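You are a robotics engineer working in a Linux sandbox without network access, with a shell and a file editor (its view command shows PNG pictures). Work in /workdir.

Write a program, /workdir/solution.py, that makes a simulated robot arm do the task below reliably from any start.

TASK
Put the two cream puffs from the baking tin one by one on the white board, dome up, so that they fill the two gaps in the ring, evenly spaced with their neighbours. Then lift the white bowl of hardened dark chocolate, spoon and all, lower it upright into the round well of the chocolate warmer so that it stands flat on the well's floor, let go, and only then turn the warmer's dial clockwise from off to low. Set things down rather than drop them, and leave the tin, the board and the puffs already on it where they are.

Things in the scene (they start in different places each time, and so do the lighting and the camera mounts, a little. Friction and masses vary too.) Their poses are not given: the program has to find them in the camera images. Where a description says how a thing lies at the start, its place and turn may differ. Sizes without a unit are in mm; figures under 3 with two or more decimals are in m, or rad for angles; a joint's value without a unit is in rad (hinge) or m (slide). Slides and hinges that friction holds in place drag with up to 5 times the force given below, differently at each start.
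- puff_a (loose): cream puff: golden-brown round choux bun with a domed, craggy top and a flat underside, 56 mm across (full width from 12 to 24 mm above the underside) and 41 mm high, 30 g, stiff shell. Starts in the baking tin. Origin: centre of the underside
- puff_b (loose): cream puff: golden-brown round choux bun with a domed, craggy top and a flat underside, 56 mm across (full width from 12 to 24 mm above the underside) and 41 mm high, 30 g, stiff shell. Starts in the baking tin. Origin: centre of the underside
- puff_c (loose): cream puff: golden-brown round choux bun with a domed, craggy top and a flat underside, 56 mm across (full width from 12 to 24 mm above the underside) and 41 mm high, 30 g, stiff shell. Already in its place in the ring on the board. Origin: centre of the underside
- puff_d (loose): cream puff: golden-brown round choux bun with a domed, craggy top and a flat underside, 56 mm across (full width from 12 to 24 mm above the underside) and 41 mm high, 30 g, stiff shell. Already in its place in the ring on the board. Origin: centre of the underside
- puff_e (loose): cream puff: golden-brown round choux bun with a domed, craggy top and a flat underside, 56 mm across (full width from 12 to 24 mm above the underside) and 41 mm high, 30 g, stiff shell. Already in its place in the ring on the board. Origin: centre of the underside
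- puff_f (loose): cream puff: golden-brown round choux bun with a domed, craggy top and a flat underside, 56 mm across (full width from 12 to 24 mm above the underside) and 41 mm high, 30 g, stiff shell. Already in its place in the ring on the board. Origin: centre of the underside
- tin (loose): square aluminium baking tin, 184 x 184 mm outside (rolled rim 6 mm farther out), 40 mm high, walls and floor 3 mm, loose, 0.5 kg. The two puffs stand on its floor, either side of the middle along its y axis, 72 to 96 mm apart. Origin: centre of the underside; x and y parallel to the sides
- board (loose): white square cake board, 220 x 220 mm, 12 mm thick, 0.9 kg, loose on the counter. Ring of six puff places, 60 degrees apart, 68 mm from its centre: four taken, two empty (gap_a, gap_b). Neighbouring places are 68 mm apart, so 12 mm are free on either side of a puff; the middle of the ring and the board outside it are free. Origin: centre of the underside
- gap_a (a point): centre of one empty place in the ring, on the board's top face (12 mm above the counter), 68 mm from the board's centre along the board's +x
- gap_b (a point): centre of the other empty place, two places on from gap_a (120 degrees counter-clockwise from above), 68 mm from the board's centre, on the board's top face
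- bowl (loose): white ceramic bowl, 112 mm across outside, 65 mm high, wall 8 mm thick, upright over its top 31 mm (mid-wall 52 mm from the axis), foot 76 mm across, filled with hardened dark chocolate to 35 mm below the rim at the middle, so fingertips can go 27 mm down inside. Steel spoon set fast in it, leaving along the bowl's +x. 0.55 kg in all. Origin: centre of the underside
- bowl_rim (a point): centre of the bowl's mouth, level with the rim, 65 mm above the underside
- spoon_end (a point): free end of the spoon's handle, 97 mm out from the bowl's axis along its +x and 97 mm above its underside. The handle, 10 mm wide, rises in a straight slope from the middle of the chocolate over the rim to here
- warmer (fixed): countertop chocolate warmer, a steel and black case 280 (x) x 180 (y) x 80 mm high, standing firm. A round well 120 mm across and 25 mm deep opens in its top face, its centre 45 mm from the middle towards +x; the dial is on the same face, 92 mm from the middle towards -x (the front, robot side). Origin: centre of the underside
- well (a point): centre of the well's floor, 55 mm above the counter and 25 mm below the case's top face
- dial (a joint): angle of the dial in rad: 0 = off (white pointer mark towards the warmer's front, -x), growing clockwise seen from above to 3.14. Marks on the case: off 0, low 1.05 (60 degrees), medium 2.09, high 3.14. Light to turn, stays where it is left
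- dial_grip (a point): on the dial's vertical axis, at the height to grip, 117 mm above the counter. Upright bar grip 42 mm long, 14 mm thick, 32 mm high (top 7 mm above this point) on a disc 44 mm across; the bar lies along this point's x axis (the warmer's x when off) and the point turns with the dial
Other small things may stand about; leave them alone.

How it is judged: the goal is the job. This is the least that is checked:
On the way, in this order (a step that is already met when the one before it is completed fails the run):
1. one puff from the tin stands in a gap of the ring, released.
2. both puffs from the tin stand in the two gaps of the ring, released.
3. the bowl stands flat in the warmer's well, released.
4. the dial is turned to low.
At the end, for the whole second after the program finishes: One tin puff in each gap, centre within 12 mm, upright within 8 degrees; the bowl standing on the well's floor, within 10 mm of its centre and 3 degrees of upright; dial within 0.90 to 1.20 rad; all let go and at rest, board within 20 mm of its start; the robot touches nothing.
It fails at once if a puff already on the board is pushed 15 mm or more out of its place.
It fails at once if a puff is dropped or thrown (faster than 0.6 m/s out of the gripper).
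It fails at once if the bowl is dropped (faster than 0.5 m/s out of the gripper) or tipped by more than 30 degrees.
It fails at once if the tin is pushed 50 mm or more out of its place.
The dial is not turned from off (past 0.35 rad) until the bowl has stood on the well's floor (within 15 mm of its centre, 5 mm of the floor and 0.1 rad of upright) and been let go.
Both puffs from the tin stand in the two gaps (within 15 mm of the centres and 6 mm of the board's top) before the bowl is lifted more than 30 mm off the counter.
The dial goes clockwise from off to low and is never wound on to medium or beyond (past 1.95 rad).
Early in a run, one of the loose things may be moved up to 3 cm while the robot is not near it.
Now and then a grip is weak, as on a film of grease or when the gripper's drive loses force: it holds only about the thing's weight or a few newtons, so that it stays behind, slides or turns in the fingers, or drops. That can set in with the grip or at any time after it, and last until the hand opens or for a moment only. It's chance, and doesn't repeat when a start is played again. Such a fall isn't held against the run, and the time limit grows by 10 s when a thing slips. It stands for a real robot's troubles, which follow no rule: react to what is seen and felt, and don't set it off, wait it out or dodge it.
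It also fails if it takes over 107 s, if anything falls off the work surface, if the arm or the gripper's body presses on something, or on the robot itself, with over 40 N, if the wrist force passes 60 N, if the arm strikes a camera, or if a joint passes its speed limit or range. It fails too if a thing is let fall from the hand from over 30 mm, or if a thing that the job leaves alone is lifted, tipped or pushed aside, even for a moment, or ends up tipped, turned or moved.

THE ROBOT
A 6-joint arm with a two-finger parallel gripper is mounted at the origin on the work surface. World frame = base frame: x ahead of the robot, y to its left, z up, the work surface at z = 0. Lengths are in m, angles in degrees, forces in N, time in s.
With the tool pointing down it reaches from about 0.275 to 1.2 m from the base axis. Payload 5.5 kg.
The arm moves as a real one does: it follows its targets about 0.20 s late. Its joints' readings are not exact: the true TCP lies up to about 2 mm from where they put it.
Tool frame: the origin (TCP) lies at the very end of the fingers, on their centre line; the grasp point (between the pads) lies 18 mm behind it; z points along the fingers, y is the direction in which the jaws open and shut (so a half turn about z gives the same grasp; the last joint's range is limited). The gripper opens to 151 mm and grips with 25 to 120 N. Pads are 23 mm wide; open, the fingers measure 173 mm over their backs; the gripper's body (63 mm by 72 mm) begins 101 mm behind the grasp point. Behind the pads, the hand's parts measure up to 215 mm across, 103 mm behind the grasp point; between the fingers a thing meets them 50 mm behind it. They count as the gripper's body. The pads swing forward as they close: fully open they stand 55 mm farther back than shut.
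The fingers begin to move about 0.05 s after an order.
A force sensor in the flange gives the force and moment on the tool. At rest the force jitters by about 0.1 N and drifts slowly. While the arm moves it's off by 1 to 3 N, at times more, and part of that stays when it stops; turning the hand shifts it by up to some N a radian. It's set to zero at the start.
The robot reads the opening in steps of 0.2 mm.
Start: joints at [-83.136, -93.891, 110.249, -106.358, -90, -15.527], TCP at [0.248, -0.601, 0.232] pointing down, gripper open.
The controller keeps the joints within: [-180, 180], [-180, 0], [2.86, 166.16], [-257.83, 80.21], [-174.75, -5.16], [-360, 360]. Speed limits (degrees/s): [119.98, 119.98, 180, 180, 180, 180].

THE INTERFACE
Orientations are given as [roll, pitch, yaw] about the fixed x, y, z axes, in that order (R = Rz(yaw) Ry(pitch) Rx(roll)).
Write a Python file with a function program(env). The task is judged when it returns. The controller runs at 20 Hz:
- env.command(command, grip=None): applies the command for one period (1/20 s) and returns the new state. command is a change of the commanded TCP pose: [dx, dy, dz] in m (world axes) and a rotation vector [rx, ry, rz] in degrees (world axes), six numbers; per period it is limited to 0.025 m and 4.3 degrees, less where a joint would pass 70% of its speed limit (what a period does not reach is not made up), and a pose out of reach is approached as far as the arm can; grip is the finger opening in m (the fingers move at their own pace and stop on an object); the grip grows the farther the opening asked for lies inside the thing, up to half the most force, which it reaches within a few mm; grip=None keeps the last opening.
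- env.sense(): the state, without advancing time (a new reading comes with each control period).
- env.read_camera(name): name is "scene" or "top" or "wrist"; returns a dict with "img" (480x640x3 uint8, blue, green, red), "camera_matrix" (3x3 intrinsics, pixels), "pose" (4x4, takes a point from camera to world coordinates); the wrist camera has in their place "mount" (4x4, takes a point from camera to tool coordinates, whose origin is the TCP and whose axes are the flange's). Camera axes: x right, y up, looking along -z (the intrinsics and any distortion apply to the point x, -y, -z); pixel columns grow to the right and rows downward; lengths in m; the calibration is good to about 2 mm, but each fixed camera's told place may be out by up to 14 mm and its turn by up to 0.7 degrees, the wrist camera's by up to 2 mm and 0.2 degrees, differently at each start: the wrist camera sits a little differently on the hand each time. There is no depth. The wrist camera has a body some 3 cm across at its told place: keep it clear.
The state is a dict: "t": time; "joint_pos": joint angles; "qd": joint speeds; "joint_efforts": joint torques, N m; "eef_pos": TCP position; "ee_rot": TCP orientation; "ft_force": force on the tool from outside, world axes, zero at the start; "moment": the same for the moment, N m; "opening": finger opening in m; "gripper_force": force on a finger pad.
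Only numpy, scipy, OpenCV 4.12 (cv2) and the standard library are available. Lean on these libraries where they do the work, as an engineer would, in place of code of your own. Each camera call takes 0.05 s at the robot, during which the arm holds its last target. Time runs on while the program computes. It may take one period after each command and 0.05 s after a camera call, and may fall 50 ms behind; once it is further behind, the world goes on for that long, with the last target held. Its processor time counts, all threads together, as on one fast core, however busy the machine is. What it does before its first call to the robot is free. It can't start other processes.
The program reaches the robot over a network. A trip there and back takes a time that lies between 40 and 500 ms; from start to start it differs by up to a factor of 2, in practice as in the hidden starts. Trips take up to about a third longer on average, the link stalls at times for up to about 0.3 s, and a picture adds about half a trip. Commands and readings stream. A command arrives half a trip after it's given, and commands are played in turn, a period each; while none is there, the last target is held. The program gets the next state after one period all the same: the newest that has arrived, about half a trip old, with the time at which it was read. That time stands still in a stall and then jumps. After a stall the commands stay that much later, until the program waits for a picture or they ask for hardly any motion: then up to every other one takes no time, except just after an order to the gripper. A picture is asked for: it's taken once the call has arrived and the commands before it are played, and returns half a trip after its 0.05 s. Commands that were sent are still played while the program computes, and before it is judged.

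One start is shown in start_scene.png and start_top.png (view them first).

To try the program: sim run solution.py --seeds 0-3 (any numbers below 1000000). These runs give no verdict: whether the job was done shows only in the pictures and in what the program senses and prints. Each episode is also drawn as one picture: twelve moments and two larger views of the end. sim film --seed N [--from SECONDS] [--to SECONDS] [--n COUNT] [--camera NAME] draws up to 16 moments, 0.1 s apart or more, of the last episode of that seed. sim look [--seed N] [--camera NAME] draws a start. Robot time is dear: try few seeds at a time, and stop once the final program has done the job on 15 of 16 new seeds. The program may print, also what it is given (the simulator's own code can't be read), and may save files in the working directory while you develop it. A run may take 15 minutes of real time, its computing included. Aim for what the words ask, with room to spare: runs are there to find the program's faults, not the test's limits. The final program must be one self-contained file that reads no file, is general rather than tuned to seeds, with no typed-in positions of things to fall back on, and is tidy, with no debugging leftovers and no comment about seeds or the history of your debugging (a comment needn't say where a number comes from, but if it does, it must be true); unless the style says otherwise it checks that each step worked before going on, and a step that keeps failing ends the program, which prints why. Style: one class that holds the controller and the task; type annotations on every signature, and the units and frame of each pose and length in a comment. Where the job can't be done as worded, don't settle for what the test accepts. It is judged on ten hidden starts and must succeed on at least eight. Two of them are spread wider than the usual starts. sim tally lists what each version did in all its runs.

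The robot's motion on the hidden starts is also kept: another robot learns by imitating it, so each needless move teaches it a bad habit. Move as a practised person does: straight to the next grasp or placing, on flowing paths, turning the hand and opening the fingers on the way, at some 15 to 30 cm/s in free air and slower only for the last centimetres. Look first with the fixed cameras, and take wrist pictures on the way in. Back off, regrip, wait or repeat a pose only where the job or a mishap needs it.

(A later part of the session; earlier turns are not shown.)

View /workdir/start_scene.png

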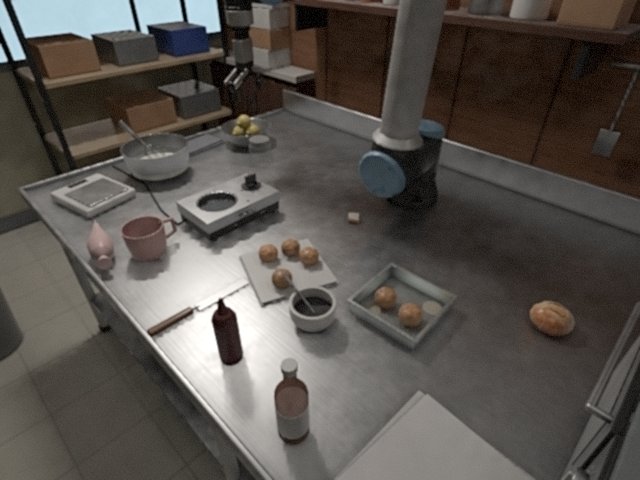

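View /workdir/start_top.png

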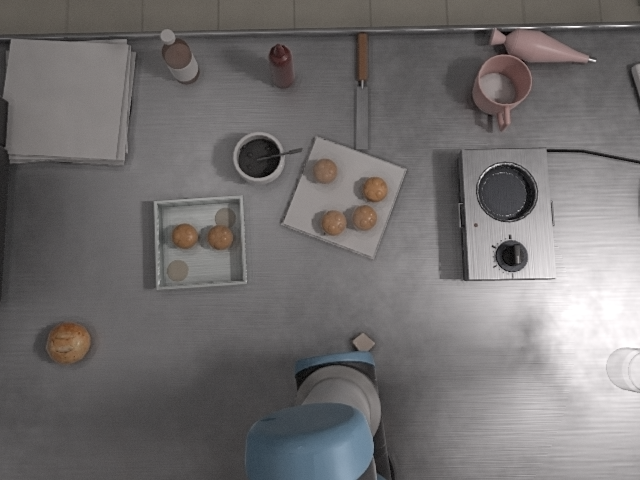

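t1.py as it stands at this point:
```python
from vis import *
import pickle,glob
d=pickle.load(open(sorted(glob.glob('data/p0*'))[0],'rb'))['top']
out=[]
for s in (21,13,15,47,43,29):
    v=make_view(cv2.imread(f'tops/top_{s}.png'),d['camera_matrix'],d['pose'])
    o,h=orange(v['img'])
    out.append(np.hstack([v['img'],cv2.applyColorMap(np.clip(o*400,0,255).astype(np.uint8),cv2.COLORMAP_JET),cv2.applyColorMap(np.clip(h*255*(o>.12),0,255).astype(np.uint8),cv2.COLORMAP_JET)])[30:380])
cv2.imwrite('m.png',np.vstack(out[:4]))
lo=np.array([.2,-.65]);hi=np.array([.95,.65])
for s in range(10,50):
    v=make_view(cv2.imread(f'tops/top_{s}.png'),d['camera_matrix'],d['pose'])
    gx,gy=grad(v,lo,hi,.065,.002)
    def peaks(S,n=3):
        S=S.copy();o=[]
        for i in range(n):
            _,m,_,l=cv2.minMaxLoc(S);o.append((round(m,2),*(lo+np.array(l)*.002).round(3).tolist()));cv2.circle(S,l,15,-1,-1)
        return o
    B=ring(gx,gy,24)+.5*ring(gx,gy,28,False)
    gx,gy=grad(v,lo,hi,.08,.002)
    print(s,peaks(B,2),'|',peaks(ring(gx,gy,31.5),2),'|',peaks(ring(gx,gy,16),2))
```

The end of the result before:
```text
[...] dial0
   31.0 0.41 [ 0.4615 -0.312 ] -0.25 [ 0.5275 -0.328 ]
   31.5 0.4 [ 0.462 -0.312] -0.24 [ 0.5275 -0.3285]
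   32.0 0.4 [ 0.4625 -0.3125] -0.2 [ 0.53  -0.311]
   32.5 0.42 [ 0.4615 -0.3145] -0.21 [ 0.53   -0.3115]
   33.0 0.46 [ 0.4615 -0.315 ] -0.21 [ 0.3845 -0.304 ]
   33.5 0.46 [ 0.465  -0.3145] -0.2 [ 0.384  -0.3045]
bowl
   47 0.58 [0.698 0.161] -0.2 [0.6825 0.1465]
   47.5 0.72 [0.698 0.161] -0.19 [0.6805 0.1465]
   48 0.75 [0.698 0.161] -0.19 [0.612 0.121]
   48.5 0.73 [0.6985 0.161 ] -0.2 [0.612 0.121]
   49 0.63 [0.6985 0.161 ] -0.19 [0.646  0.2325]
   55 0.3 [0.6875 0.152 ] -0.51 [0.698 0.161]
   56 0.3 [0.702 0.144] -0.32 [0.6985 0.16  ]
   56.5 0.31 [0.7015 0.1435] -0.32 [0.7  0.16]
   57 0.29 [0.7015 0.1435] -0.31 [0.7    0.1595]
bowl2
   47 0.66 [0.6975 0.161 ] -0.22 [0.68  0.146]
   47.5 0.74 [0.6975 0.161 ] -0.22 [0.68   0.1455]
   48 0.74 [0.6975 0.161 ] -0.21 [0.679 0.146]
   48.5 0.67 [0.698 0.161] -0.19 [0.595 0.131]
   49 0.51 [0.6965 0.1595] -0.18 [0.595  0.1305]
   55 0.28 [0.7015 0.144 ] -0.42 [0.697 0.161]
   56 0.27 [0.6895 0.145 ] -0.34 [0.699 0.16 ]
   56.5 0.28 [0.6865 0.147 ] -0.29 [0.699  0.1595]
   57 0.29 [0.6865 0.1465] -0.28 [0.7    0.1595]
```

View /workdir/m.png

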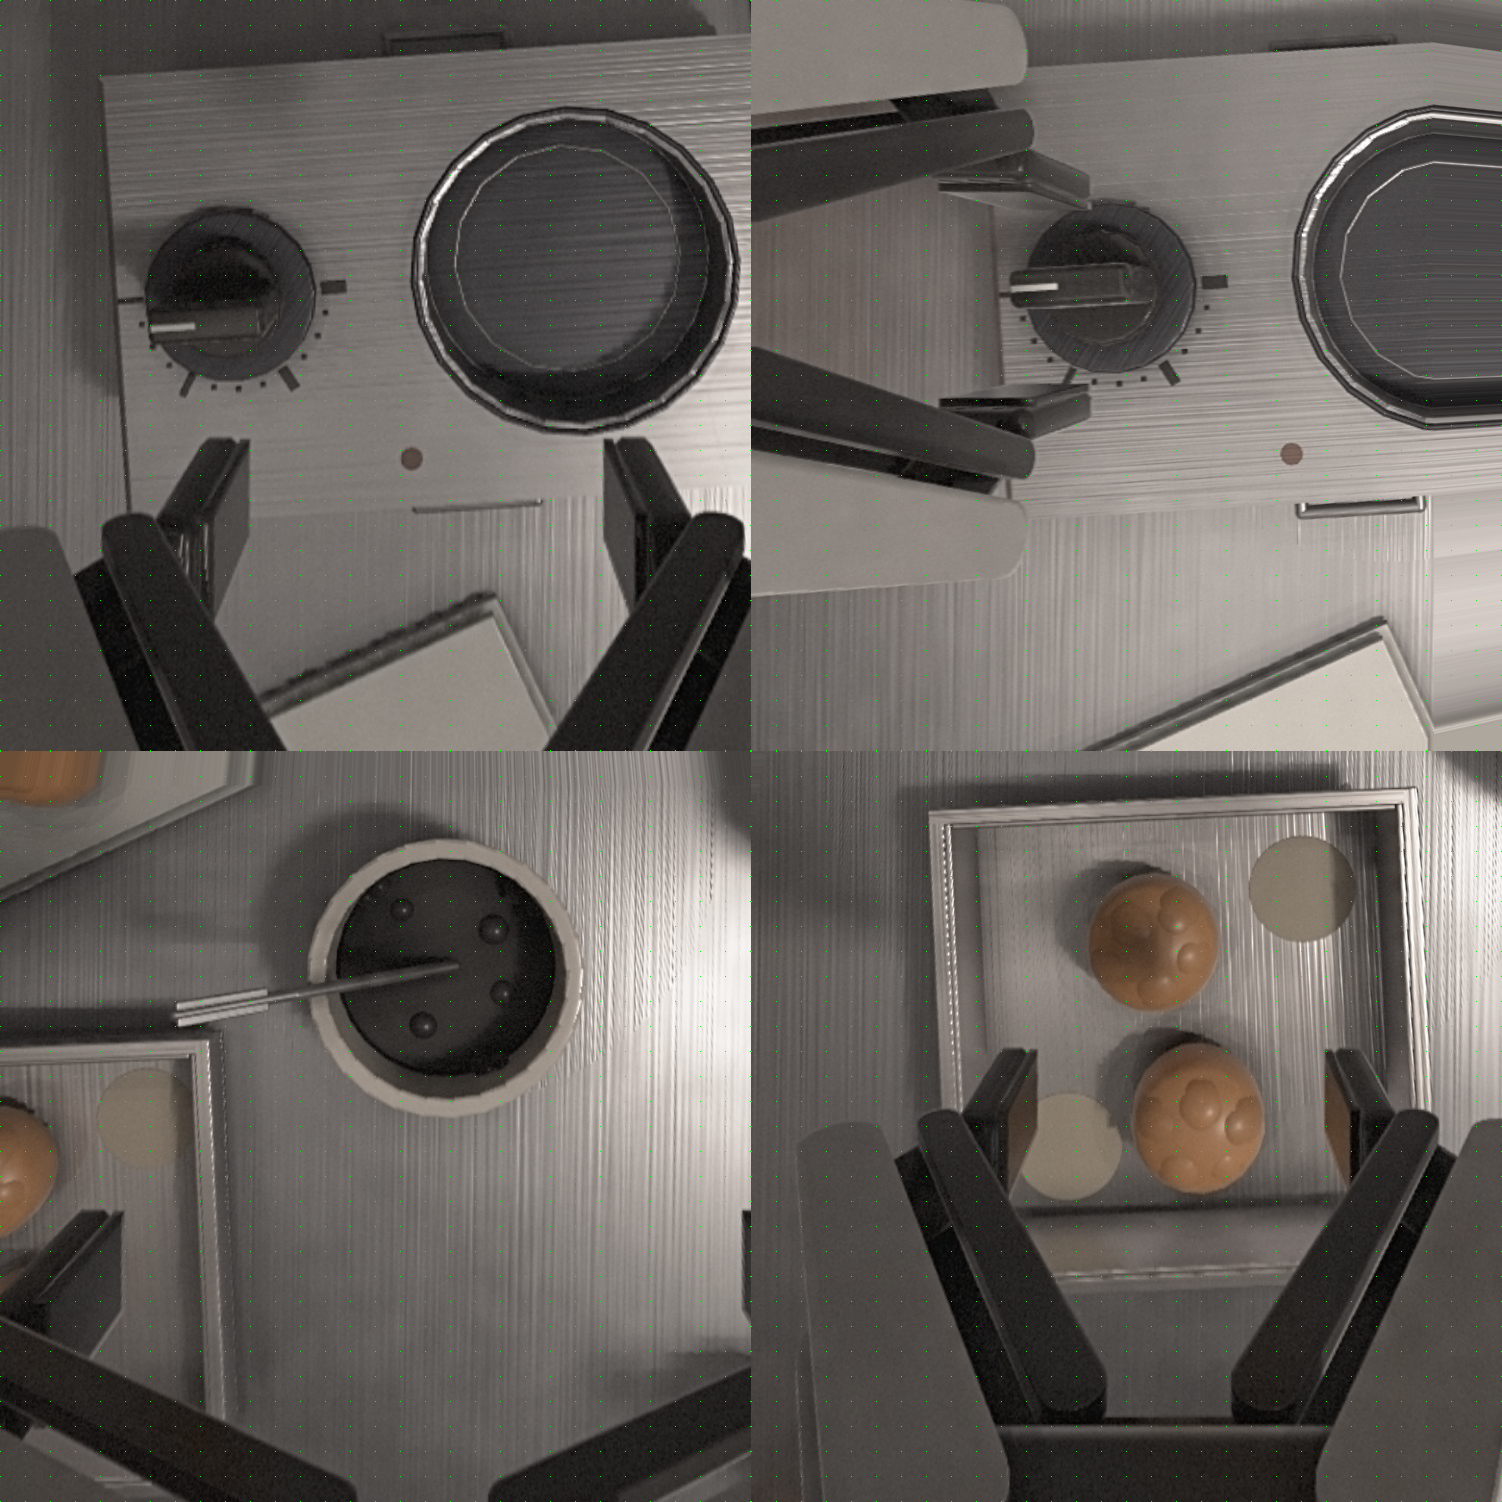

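```bash
cd /workdir; cat > solution.py <<'E'
"""Complete a ring of cream puffs, stand a bowl in a chocolate warmer and turn the warmer to low.

Unless a comment says otherwise, lengths are in m, angles in degrees, forces in N, and places are
in the world frame (robot base, z up, counter at z = 0). The tool always points straight down, so
a *pose* is [x, y, z, yaw] of the TCP; yaw is the heading of the tool's x axis, the side on which
the wrist camera sits, and the jaws move across it. A *view* is a picture with the 3x4 matrix that
takes world points to its pixels.
"""
import itertools
from typing import Any, Callable, Optional, Sequence

import cv2
import numpy as np
from scipy import ndimage
from scipy.spatial.transform import Rotation

Array = np.ndarray
View = tuple[Array, Array]
Edges = Sequence[tuple[float, float]]  # concentric edges: (radius in m, weight; > 0: brighter outside)

# Things: sizes in m, heights above each thing's own underside.
PUFF_RADIUS, PUFF_HEIGHT, PUFF_MIDDLE = 0.028, 0.041, 0.019
TIN_FLOOR, TIN_HEIGHT, TIN_INSIDE, TIN_OUTSIDE = 0.003, 0.040, 0.089, 0.098  # last two: half widths
BOARD_TOP, BOARD_HALF, RING_RADIUS = 0.012, 0.110, 0.068
GAPS, TAKEN = (0, 2), (1, 3, 4, 5)  # ring places, in steps of 60 degrees from the board's +x
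BOWL_RADIUS, BOWL_HEIGHT = 0.056, 0.065
SPOON_ROOT, SPOON_END, SPOON_REACH = 0.030, 0.097, 0.097  # heights of its ends; reach from the axis
WARMER_TOP, WELL_FLOOR, WELL_TO_DIAL = 0.080, 0.055, 0.137
BAR_TOP, BAR_WIDTH, DIAL_LOW = 0.124, 0.014, 60.0  # DIAL_LOW: degrees clockwise from off
PUFF_EDGES = ((PUFF_RADIUS, -1.0),)
BOWL_EDGES = ((0.048, 1.0),)
WELL_EDGES = ((0.0605, 0.35), (0.063, -0.3), (0.065, 0.6))  # the bright bead round the well
WELL_OUTLINE = ((0.063, 1.0),)  # the same from afar, where the bead is not resolved
DIAL_EDGES = ((0.034, 1.0),)  # the dark plate under the dial

# Hand. Outline of one finger in m: (outward from the pad's face, up from the tip, half width).
FINGER_OUTLINE = ((0.0, 0.0, 0.0115), (0.011, 0.0, 0.0115), (0.012, 0.020, 0.0115),
                  (0.019, 0.038, 0.016), (0.027, 0.058, 0.021), (0.032, 0.066, 0.021))
FINGER_LINK = 0.080  # m, length of the links on which the pads swing
YAW_RANGE = (-200.0, 20.0)  # offers every jaw direction without winding up the wrist

# Grasps: fingertip heights above the thing's underside, and openings, in m.
PUFF_TIP, PUFF_OPEN, PUFF_CLEAR = 0.009, 0.074, 0.067
BOWL_TIP, BOWL_OPEN = 0.038, 0.134
DIAL_TIP, DIAL_OPEN = 0.102, 0.052  # DIAL_TIP is above the counter

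# Motion.
PERIOD = 0.05  # s
SPEED, TURN_RATE, ACCELERATION = 0.30, 80.0, 0.8  # m/s, degrees/s, m/s^2
SETTLE = 4  # periods by which the arm trails its target
PUFF_TRAVEL, BOWL_TRAVEL, DIAL_LOOK = 0.125, 0.125, 0.175  # TCP heights in m
TRIES = 4


def heading(angle: float | Array) -> Array:
    """Unit vector(s) in the xy plane at `angle` degrees from +x."""
    return np.stack([np.cos(np.radians(angle)), np.sin(np.radians(angle))], axis=-1)


def bearing(vector: Array) -> float:
    """Direction in degrees of an xy vector."""
    return float(np.degrees(np.arctan2(vector[1], vector[0])))


def wrap(angle: float | Array, period: float = 360.0) -> float | Array:
    """The equivalent of `angle` (degrees) nearest to zero."""
    return (angle + period / 2) % period - period / 2


def turned(points: Array, angle: float) -> Array:
    """xy points turned counter-clockwise about the origin by `angle` degrees."""
    return np.asarray(points) @ np.array([heading(angle), heading(angle + 90)])


def distance(a: Array, b: Array) -> float | Array:
    """Distance(s) in m between points."""
    return np.linalg.norm(np.asarray(a) - b, axis=-1)


def rectangle(half_x: float, half_y: float, count: int = 24) -> Array:
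    """xy points (m) along the sides of a rectangle about the origin, `count` to a side."""
    corners = np.array([[1, 1], [-1, 1], [-1, -1], [1, -1], [1, 1]]) * [half_x, half_y]
    return np.vstack([np.linspace(a, b, count, endpoint=False) for a, b in itertools.pairwise(corners)])


def pad_setback(opening: float) -> float:
    """How far (m) the fingertips stand behind the TCP at a finger opening (m)."""
    return FINGER_LINK - float(np.sqrt(FINGER_LINK ** 2 - (opening / 2) ** 2))


def plan_path(poses: Array, slow_length: float, slow_speed: float, blend: float = 0.055) -> Array:
    """One pose per period through `poses`, from rest to rest, with corners rounded by `blend` m.

    The last `slow_length` m are taken at `slow_speed` m/s at most.
    """
    scale = np.array([1, 1, 1, SPEED / TURN_RATE])  # yaw counts as the way that takes equally long
    knots = poses * scale
    knots = knots[np.r_[True, distance(knots[1:], knots[:-1]) > 1e-5]]
    if len(knots) < 2:
        return poses[-1:]
    line, u = [knots[:1]], np.linspace(0, 1, 25)[:, None]
    for before, corner, after in zip(knots, knots[1:], knots[2:]):
        a, b = (corner + (end - corner) * min(0.49, blend / distance(end, corner))
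                for end in (before, after))
        line.append((1 - u) ** 2 * a + 2 * u * (1 - u) * corner + u ** 2 * b)
    line = np.vstack(line + [knots[-1:]])
    way = np.r_[0, np.cumsum(distance(line[1:], line[:-1]))]
    s, step = np.linspace(0, way[-1], int(way[-1] / 0.001) + 5, retstep=True)
    points = np.column_stack([np.interp(s, way, column) for column in line.T])
    bend = np.linalg.norm(np.gradient(np.gradient(points, step, axis=0), step, axis=0), axis=1)
    squared = np.minimum(SPEED ** 2, 1.5 * ACCELERATION / (ndimage.uniform_filter1d(bend, 7) + 1e-9))
    slow = s > s[-1] - slow_length
    squared[slow] = np.minimum(squared[slow], slow_speed ** 2)
    squared[[0, -1]] = 0
    ramp = 2 * ACCELERATION * s
    squared = np.minimum(np.minimum.accumulate(squared - ramp) + ramp,
                         np.minimum.accumulate((squared + ramp)[::-1])[::-1] - ramp)
    speed = np.sqrt(np.maximum(squared, 0))
    times = np.r_[0, np.cumsum(2 * step / (speed[1:] + speed[:-1]))]
    ticks = np.linspace(0, times[-1], int(times[-1] / PERIOD) + 2)[1:]
    return np.column_stack([np.interp(ticks, times, column) for column in points.T]) / scale


def plane_to_pixels(view: View, z: float) -> Array:
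    """Homography from world xy (m) on the level plane at height `z` (m) to pixels."""
    return view[1] @ np.array([[1, 0, 0], [0, 1, 0], [0, 0, z], [0, 0, 1.0]])


def sample(view: View, field: Array, xy: Array, z: float | Array) -> Array:
    """Values of the per-pixel `field` at world points (m); NaN outside the picture."""
    z = np.broadcast_to(z, xy.shape[:-1])[..., None]
    h = np.concatenate([xy, z, np.ones_like(z)], axis=-1) @ view[1].T
    return ndimage.map_coordinates(field, [h[..., 1] / h[..., 2], h[..., 0] / h[..., 2]],
                                   order=1, cval=np.nan)


def brightness(view: View) -> Array:
    """Log brightness per pixel, in which contrast does not depend on the lighting."""
    grey = cv2.cvtColor(view[0], cv2.COLOR_BGR2GRAY).astype(np.float32)
    return np.log(cv2.GaussianBlur(grey, (0, 0), 0.6) + 10)


def goldenness(view: View) -> Array:
    """Per pixel, 1 for the colour of choux pastry and 0 for others."""
    image = cv2.GaussianBlur(view[0], (0, 0), 0.8).astype(np.float32) + 5
    coarse = image[::8, ::8].reshape(-1, 3)
    cast = np.median(coarse / coarse.mean(axis=1, keepdims=True), axis=0)
    blue, green, red = cv2.split(image / cast)
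    hue = (green - blue) / np.maximum(red - blue, 1)
    return np.clip(((red - blue) / (red + blue) - 0.09) / 0.1, 0, 1) * ((hue > 0.22) & (hue < 0.68))


def edge_map(view: View, field: Array, z: float, centre: Array, reach: float | Array,
             cell: float) -> tuple[Array, Array]:
    """Edge directions of `field` on the plane at height `z`, within `reach` of `centre` (world, m).

    Returns a grid of `cell` m holding xy gradients of length up to 1, and its first cell's xy.
    """
    origin = centre - reach
    size = (np.ones(2) * 2 * reach / cell).astype(int) + 1
    grid = np.array([[cell, 0, origin[0]], [0, cell, origin[1]], [0, 0, 1]])
    flat = cv2.warpPerspective(field, plane_to_pixels(view, z) @ grid, tuple(size.tolist()),
                               flags=cv2.INTER_LINEAR | cv2.WARP_INVERSE_MAP, borderValue=np.nan)
    flat = cv2.GaussianBlur(flat, (5, 5), 0.8)
    slope = np.nan_to_num(np.dstack([cv2.Sobel(flat, -1, 1, 0), cv2.Sobel(flat, -1, 0, 1)]) / 8)
    return slope / np.sqrt((slope ** 2).sum(axis=2, keepdims=True) + 0.04 ** 2), origin


def find_circles(view: View, field: Array, edges: Edges, z: float, centre: Array,
                 reach: float | Array, cell: float = 0.001, count: int = 1) -> list[tuple[Array, float]]:
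    """The best level circles at height `z` centred within `reach` of `centre` (world, m).

    Each comes as (xy in m, score), the score being about the share of its outline that was seen.
    """
    half = int(max(radius for radius, _ in edges) / cell) + 3
    slope, origin = edge_map(view, field, z, centre, reach + half * cell, cell)
    offsets = np.dstack(np.mgrid[-half:half + 1, -half:half + 1][::-1])
    spans = np.linalg.norm(offsets, axis=2, keepdims=True) + 1e-9
    bands = [(np.exp(-0.5 * ((spans - radius / cell) / 0.8) ** 2), weight) for radius, weight in edges]
    template = sum(band * weight / band.sum() for band, weight in bands) * offsets / spans
    scores = cv2.matchTemplate(slope, template.astype(np.float32), cv2.TM_CCORR)
    found = []
    for _ in range(count):
        _, best, _, (col, row) = cv2.minMaxLoc(scores)
        top, left = max(row - 2, 0), max(col - 2, 0)
        peak = np.maximum(scores[top:row + 3, left:col + 3] - 0.7 * best, 1e-9)
        index = np.array(ndimage.center_of_mass(peak))[::-1] + [left, top]
        found.append((origin + (index + half) * cell, best))
        cv2.circle(scores, (col, row), half, 0, -1)
    return found


def find_puffs(view: View, floor: float, centre: Array, reach: float | Array,
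               cell: float = 0.0015, least: float = 0.45) -> Array:
    """World xy (m) of the puffs within `reach` of `centre`, taken to stand at height `floor`."""
    golden, z = goldenness(view), floor + PUFF_MIDDLE
    spots = np.vstack([radius * heading(np.arange(0, 360, 30)) for radius in (0.008, 0.02)])
    found = [xy for xy, score in find_circles(view, golden, PUFF_EDGES, z, centre, reach, cell, 8)
             if score > least and np.nan_to_num(sample(view, golden, xy + spots, z)).mean() > 0.5]
    return np.array(found).reshape(-1, 2)


def find_tin(view: View, centre: Array, yaws: Array) -> tuple[Array, float]:
    """World xy (m) and yaw of the tin's rim, near `centre` and turned by one of `yaws`."""
    cell, half = 0.003, 48
    slope, origin = edge_map(view, brightness(view), TIN_HEIGHT, centre, 0.06 + half * cell, cell)
    gx, gy = cv2.split(slope)
    lines = np.dstack([gx * gx - gy * gy, 2 * gx * gy])  # doubled angle: dark or bright, an edge counts
    offsets = np.dstack(np.mgrid[-half:half + 1, -half:half + 1][::-1]) * cell
    results = []
    for yaw in yaws:
        u, v = np.abs(turned(offsets, -yaw)).transpose(2, 0, 1)
        rim = np.exp(-0.5 * ((np.maximum(u, v) - (TIN_INSIDE + TIN_OUTSIDE) / 2) / 0.004) ** 2)
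        template = (rim * np.sign(u - v))[..., None] * heading(2 * yaw)
        _, score, _, index = cv2.minMaxLoc(cv2.matchTemplate(lines, template.astype(np.float32), cv2.TM_CCORR))
        results.append((score, origin + (np.array(index) + half) * cell, float(yaw)))
    return max(results, key=lambda result: result[0])[1:]


def find_spoon(view: View, bowl: Array, floor: float) -> float:
    """World direction of the spoon of a bowl standing at xy `bowl` and height `floor` (m)."""
    angles, out = np.arange(0.0, 360.0, 1.5), np.linspace(0.012, SPOON_REACH - 0.003, 42)
    z = floor + SPOON_ROOT + (SPOON_END - SPOON_ROOT) * out / SPOON_REACH
    line = bowl + heading(angles)[:, None] * out[:, None]
    aside = heading(angles + 90)[:, None] * np.where(out < 0.068, 0.005, 0.008)[:, None]
    field = brightness(view)
    middle, left, right = (sample(view, field, line + k * aside, z) for k in (0, 1, -1))
    ridge = np.maximum(middle - np.maximum(left, right), np.minimum(left, right) - middle)
    score = np.clip(np.nan_to_num(ridge), 0, 0.15).mean(axis=1)
    return float(angles[np.argmax(ndimage.gaussian_filter1d(score, 1, mode="wrap"))])


def find_pointer(view: View, dial: Array) -> float:
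    """World direction of the white mark on the bar of the dial at xy `dial` (m)."""
    angles = np.arange(0.0, 360.0, 1.0)
    shifts = np.linspace(-0.004, 0.004, 17)[:, None, None, None]  # allows for an error in `dial`
    aside = heading(angles + 90)[:, None]
    line = dial + heading(angles)[:, None] * np.linspace(0.003, 0.021, 19)[:, None] + shifts * aside
    field = brightness(view)
    middle, left, right = (sample(view, field, line + k * aside, BAR_TOP) for k in (0, 0.003, -0.003))
    score = np.nan_to_num(middle - np.maximum(left, right)).mean(axis=2).max(axis=0)
    return float(angles[np.argmax(ndimage.gaussian_filter1d(score, 2, mode="wrap"))])


def ring_places(centre: Array, yaw: float) -> Array:
    """World xy (m) of the six places of a ring with the given centre (m) and yaw."""
    return centre + RING_RADIUS * heading(yaw + 60.0 * np.arange(6))


def fit_ring(puffs: Array, near: Optional[tuple[Array, float]] = None) -> Optional[tuple[Array, float]]:
    """Centre (world xy, m) and yaw of the ring that best fits the puffs that were on the board.

    All four must be among `puffs`; given an earlier estimate `near`, two are enough.
    """
    model = ring_places(np.zeros(2), 0)[list(TAKEN)]
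    best, best_score = None, (3.5 if near is None else 1.0)
    for (p, q), (a, b) in itertools.product(itertools.permutations(puffs, 2),
                                            itertools.combinations(model, 2)):
        if abs(distance(p, q) - distance(a, b)) > 0.007:
            continue
        yaw = bearing(q - p) - bearing(b - a)
        centre = (p + q) / 2 - turned((a + b) / 2, yaw)
        errors = distance((centre + turned(model, yaw))[:, None], puffs)
        matched = errors.min(axis=1) < 0.007
        score = matched.sum() - errors.min(axis=1)[matched].mean()
        if near is not None:
            shift = max(distance(centre, near[0]) / 0.07, abs(wrap(yaw - near[1])) / 25)
            score = score - shift if shift < 1 else 0
        if score > best_score:
            best, best_score = (model[matched], puffs[errors.argmin(axis=1)[matched]]), score
    if best is None:
        return None
    ideal, seen = best
    turn, _ = Rotation.align_vectors(*(np.pad(p - p.mean(axis=0), ((0, 1), (0, 1))) + np.pad(
        [[1.0]], ((len(p), 0), (2, 0))) for p in (seen, ideal)))
    yaw = float(turn.as_euler("xyz", degrees=True)[2])
    return seen.mean(axis=0) - turned(ideal.mean(axis=0), yaw), yaw
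E
cat > t3.py <<'E'
from solution import *
import pickle,glob,time
cv2.setNumThreads(1)
d=pickle.load(open(sorted(glob.glob('data/p0*'))[0],'rb'))['top']
P=d['camera_matrix']@np.diag([1,-1,-1.])@np.linalg.inv(d['pose'])[:3]
def px(v,xy,z): return cv2.perspectiveTransform(np.array(xy,float).reshape(-1,1,2),plane_to_pixels(v,z)).reshape(-1,2).round().astype(int)
out=[]
for s in range(10,50):
    v=(cv2.imread(f'tops/top_{s}.png'),P);t=time.time()
    c=np.array([.55,0.03]);R=np.array([.4,.62])
    pf=find_puffs(v,.012,c,R,.002,.6); ring=fit_ring(pf)
    rest=np.array([p for p in pf if distance(p,ring[0])>.1])
    tin=find_tin(v,rest.mean(0),np.arange(0,90,3))
    f=brightness(v)
    b=find_circles(v,f,BOWL_EDGES,.065,c,R,.002,2);w=find_circles(v,f,WELL_OUTLINE,.08,c,R,.002,2)
    dl=find_circles(v,f,DIAL_EDGES,.08,w[0][0],.15,.002,2)
    sp=find_spoon(v,b[0][0],0)
    print(s,len(pf),len(rest),[round(x[1],2) for x in b+w+dl],round(distance(dl[0][0],w[0][0]),3),round(time.time()-t,2))
    im=v[0].copy()
    for p in px(v,tin[0]+turned(rectangle(.098,.098,6),tin[1]),.04):cv2.circle(im,p,1,(0,255,0),-1)
    for p in px(v,ring_places(*ring)[[0,2]],.03):cv2.circle(im,p,4,(0,0,255),-1)
    cv2.circle(im,px(v,b[0][0]+.097*heading(sp),.097)[0],6,(0,255,255),1)
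    for q in (w[0][0],dl[0][0]):cv2.circle(im,px(v,q,.08)[0],3,(255,255,0),-1)
    out.append(cv2.resize(im[90:370,90:600],None,fx=.78,fy=.78,interpolation=cv2.INTER_AREA))
cv2.imwrite('m.png',np.vstack([np.hstack(out[k*5:k*5+5]) for k in range(8)]))
E
python3 t3.py
```

View /workdir/m.png

```text
10 7 3 [0.95, 0.6, 0.92, 0.4, 0.92, 0.34] 0.134 0.25
11 7 3 [0.92, 0.42, 0.84, 0.39, 0.94, 0.39] 0.13 0.21
12 6 2 [0.95, 0.55, 0.94, 0.48, 0.96, 0.46] 0.134 0.2
13 6 2 [0.96, 0.77, 0.92, 0.51, 0.95, 0.37] 0.136 0.22
14 6 2 [0.98, 0.61, 0.95, 0.55, 0.95, 0.45] 0.14 0.22
15 6 2 [0.95, 0.47, 0.93, 0.49, 0.93, 0.41] 0.137 0.23
16 6 2 [0.9, 0.42, 0.94, 0.37, 0.95, 0.45] 0.133 0.22
17 7 3 [0.96, 0.72, 0.85, 0.37, 0.94, 0.32] 0.136 0.22
18 6 2 [0.93, 0.41, 0.94, 0.37, 0.95, 0.37] 0.134 0.22
19 6 2 [0.94, 0.48, 0.94, 0.36, 0.95, 0.52] 0.133 0.21
20 6 2 [0.97, 0.4, 0.84, 0.37, 0.92, 0.36] 0.132 0.21
21 6 2 [0.94, 0.44, 0.9, 0.52, 0.94, 0.42] 0.138 0.23
22 6 2 [0.97, 0.5, 0.93, 0.62, 0.96, 0.36] 0.14 0.24
23 6 2 [0.95, 0.56, 0.93, 0.48, 0.93, 0.4] 0.139 0.22
24 6 2 [0.97, 0.72, 0.89, 0.55, 0.96, 0.49] 0.136 0.23
25 6 2 [0.94, 0.57, 0.93, 0.57, 0.93, 0.51] 0.14 0.2
26 6 2 [0.94, 0.36, 0.92, 0.4, 0.93, 0.31] 0.134 0.23
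27 6 2 [0.96, 0.61, 0.9, 0.45, 0.95, 0.57] 0.14 0.22
28 6 2 [0.93, 0.64, 0.94, 0.54, 0.96, 0.47] 0.14 0.22
29 6 2 [0.97, 0.5, 0.91, 0.62, 0.95, 0.41] 0.136 0.23
30 6 2 [0.95, 0.53, 0.96, 0.43, 0.97, 0.53] 0.136 0.21
31 6 2 [0.96, 0.45, 0.82, 0.43, 0.93, 0.38] 0.13 0.22
32 6 2 [0.97, 0.78, 0.91, 0.43, 0.95, 0.37] 0.138 0.21
33 6 2 [0.97, 0.57, 0.93, 0.42, 0.8, 0.37] 0.139 0.22
34 6 2 [0.94, 0.63, 0.89, 0.5, 0.92, 0.54] 0.135 0.23
35 6 2 [0.96, 0.42, 0.92, 0.37, 0.91, 0.32] 0.137 0.23
36 6 2 [0.97, 0.5, 0.88, 0.46, 0.9, 0.46] 0.14 0.25
37 6 2 [0.97, 0.75, 0.91, 0.44, 0.95, 0.39] 0.136 0.23
38 6 2 [0.95, 0.56, 0.94, 0.49, 0.94, 0.45] 0.141 0.23
39 6 2 [0.96, 0.51, 0.95, 0.54, 0.94, 0.41] 0.136 0.23
40 6 2 [0.95, 0.72, 0.92, 0.36, 0.94, 0.37] 0.135 0.2
41 6 2 [0.98, 0.49, 0.93, 0.43, 0.94, 0.39] 0.14 0.22
42 6 2 [0.96, 0.51, 0.9, 0.49, 0.88, 0.45] 0.142 0.22
43 6 2 [0.98, 0.56, 0.95, 0.38, 0.96, 0.38] 0.138 0.24
44 6 2 [0.96, 0.52, 0.89, 0.55, 0.97, 0.39] 0.136 0.22
45 7 3 [0.93, 0.46, 0.93, 0.42, 0.86, 0.42] 0.136 0.22
46 6 2 [0.95, 0.41, 0.95, 0.45, 0.92, 0.43] 0.137 0.25
47 6 2 [0.97, 0.46, 0.92, 0.56, 0.96, 0.37] 0.139 0.25
48 6 2 [0.98, 0.55, 0.92, 0.47, 0.95, 0.36] 0.14 0.23
49 6 2 [0.96, 0.49, 0.92, 0.48, 0.94, 0.35] 0.14 0.24
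```

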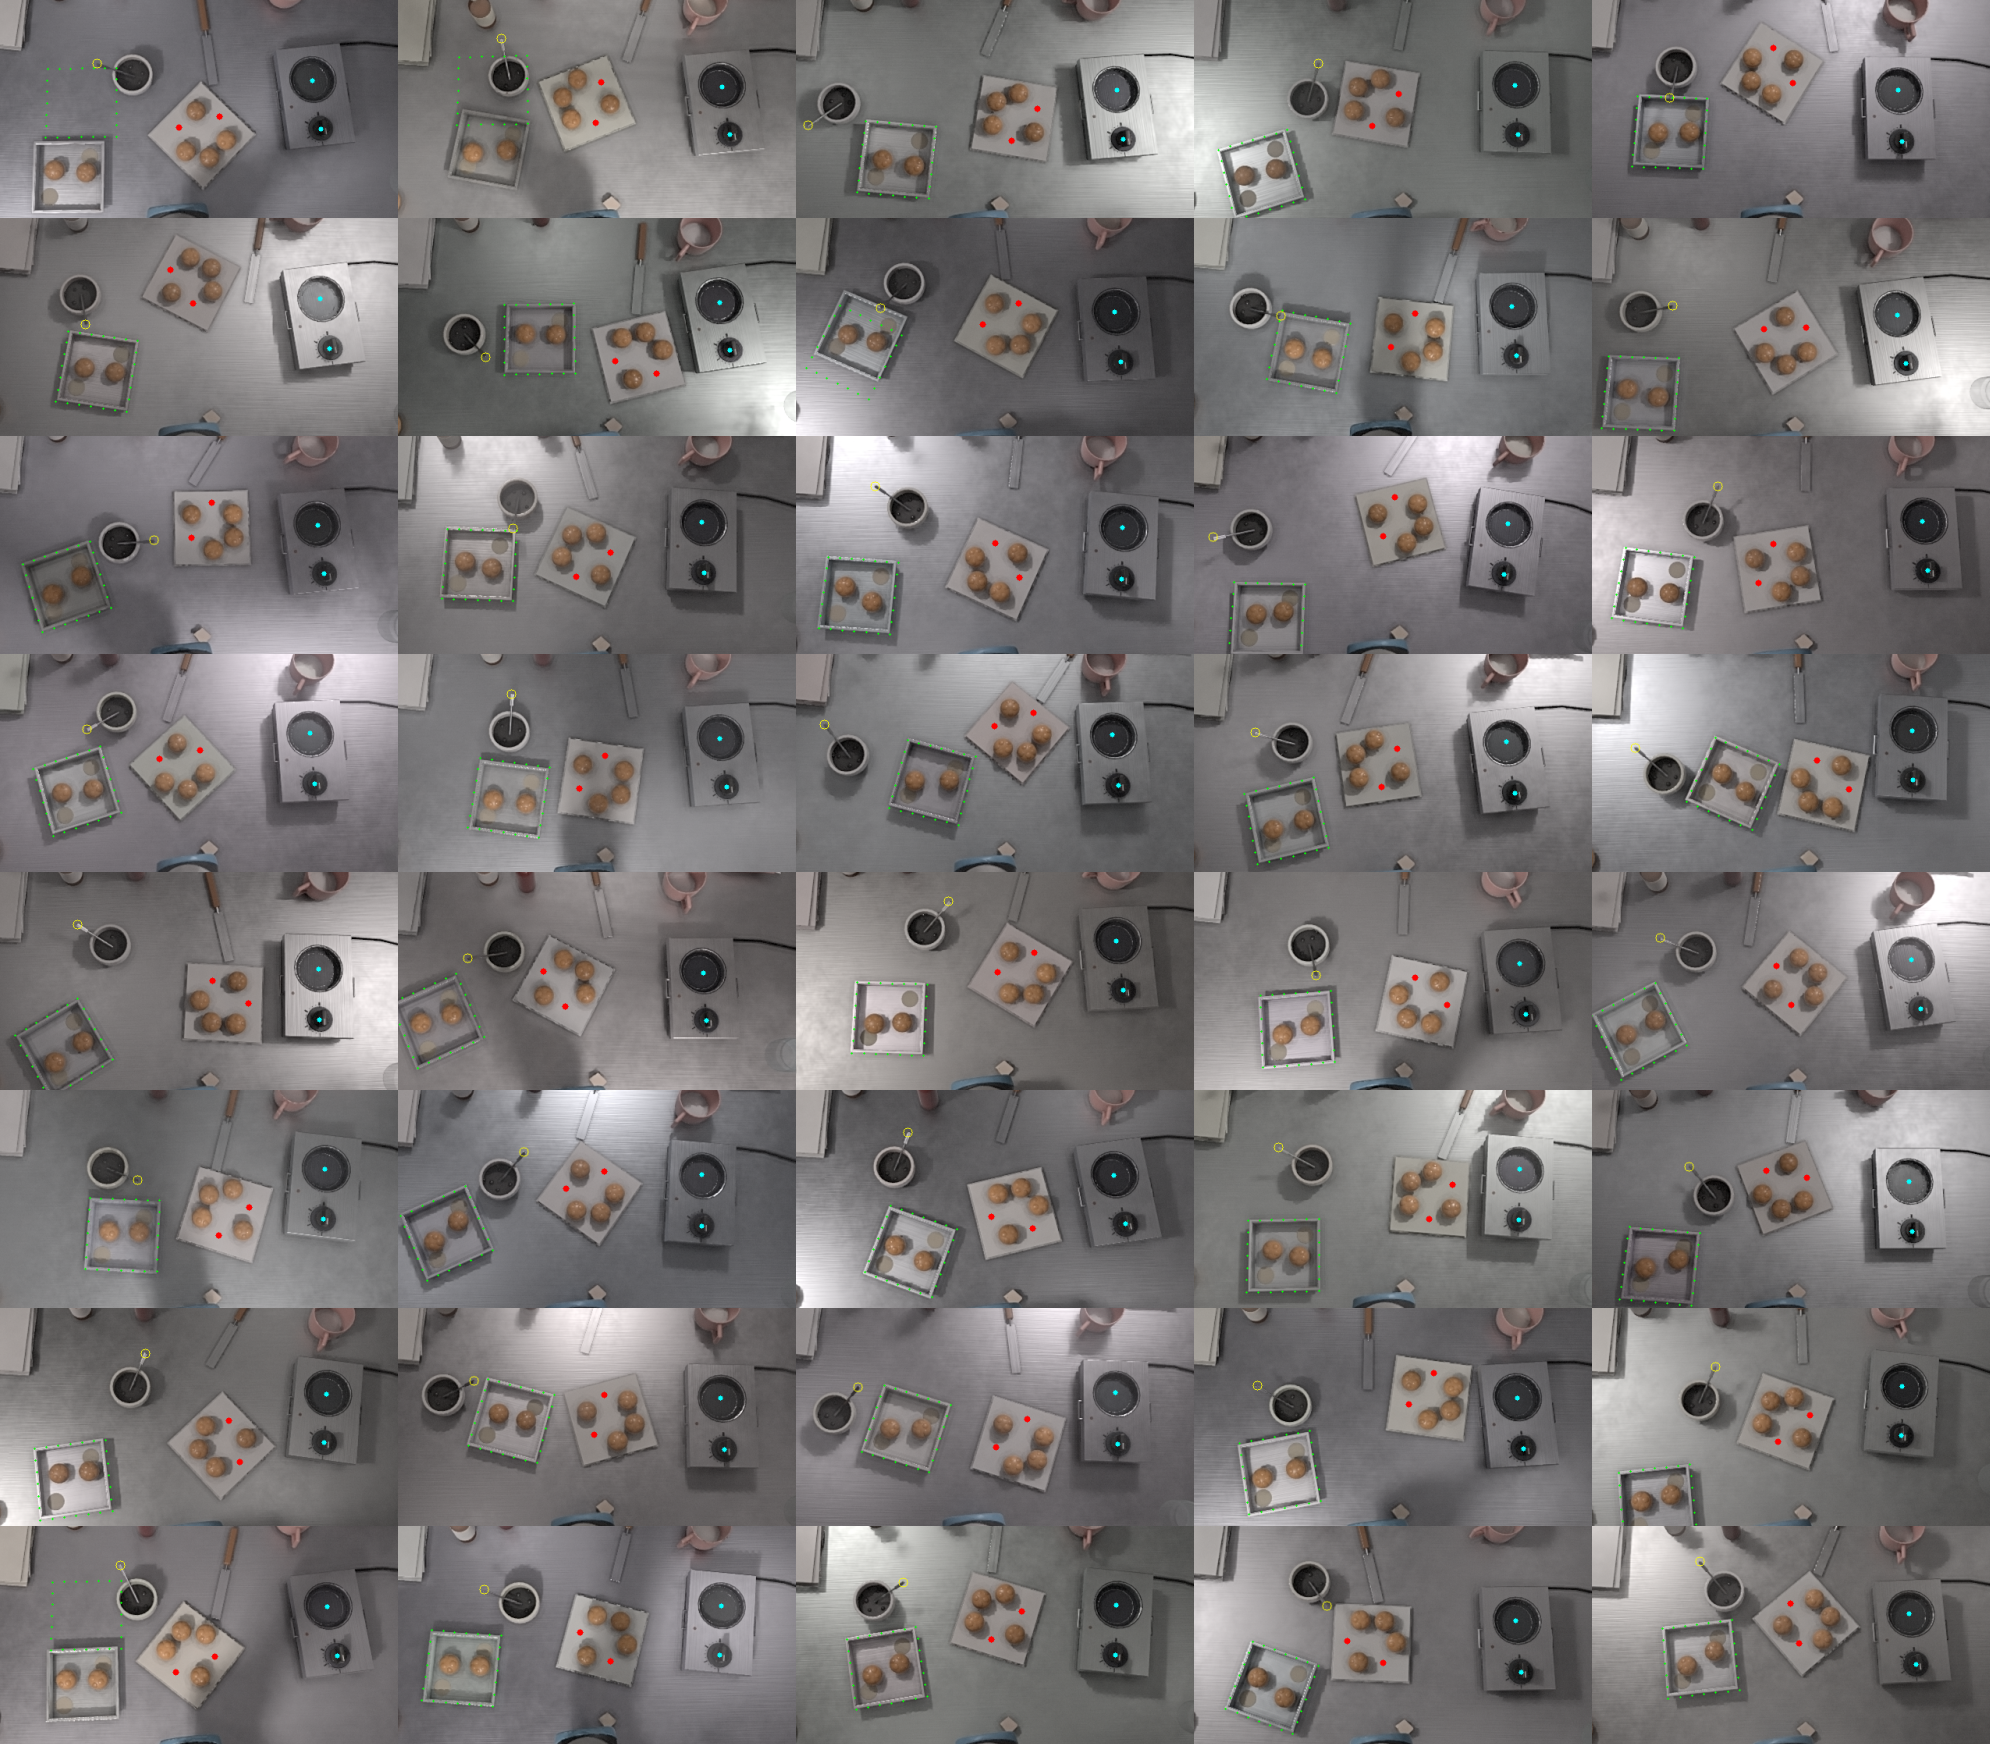

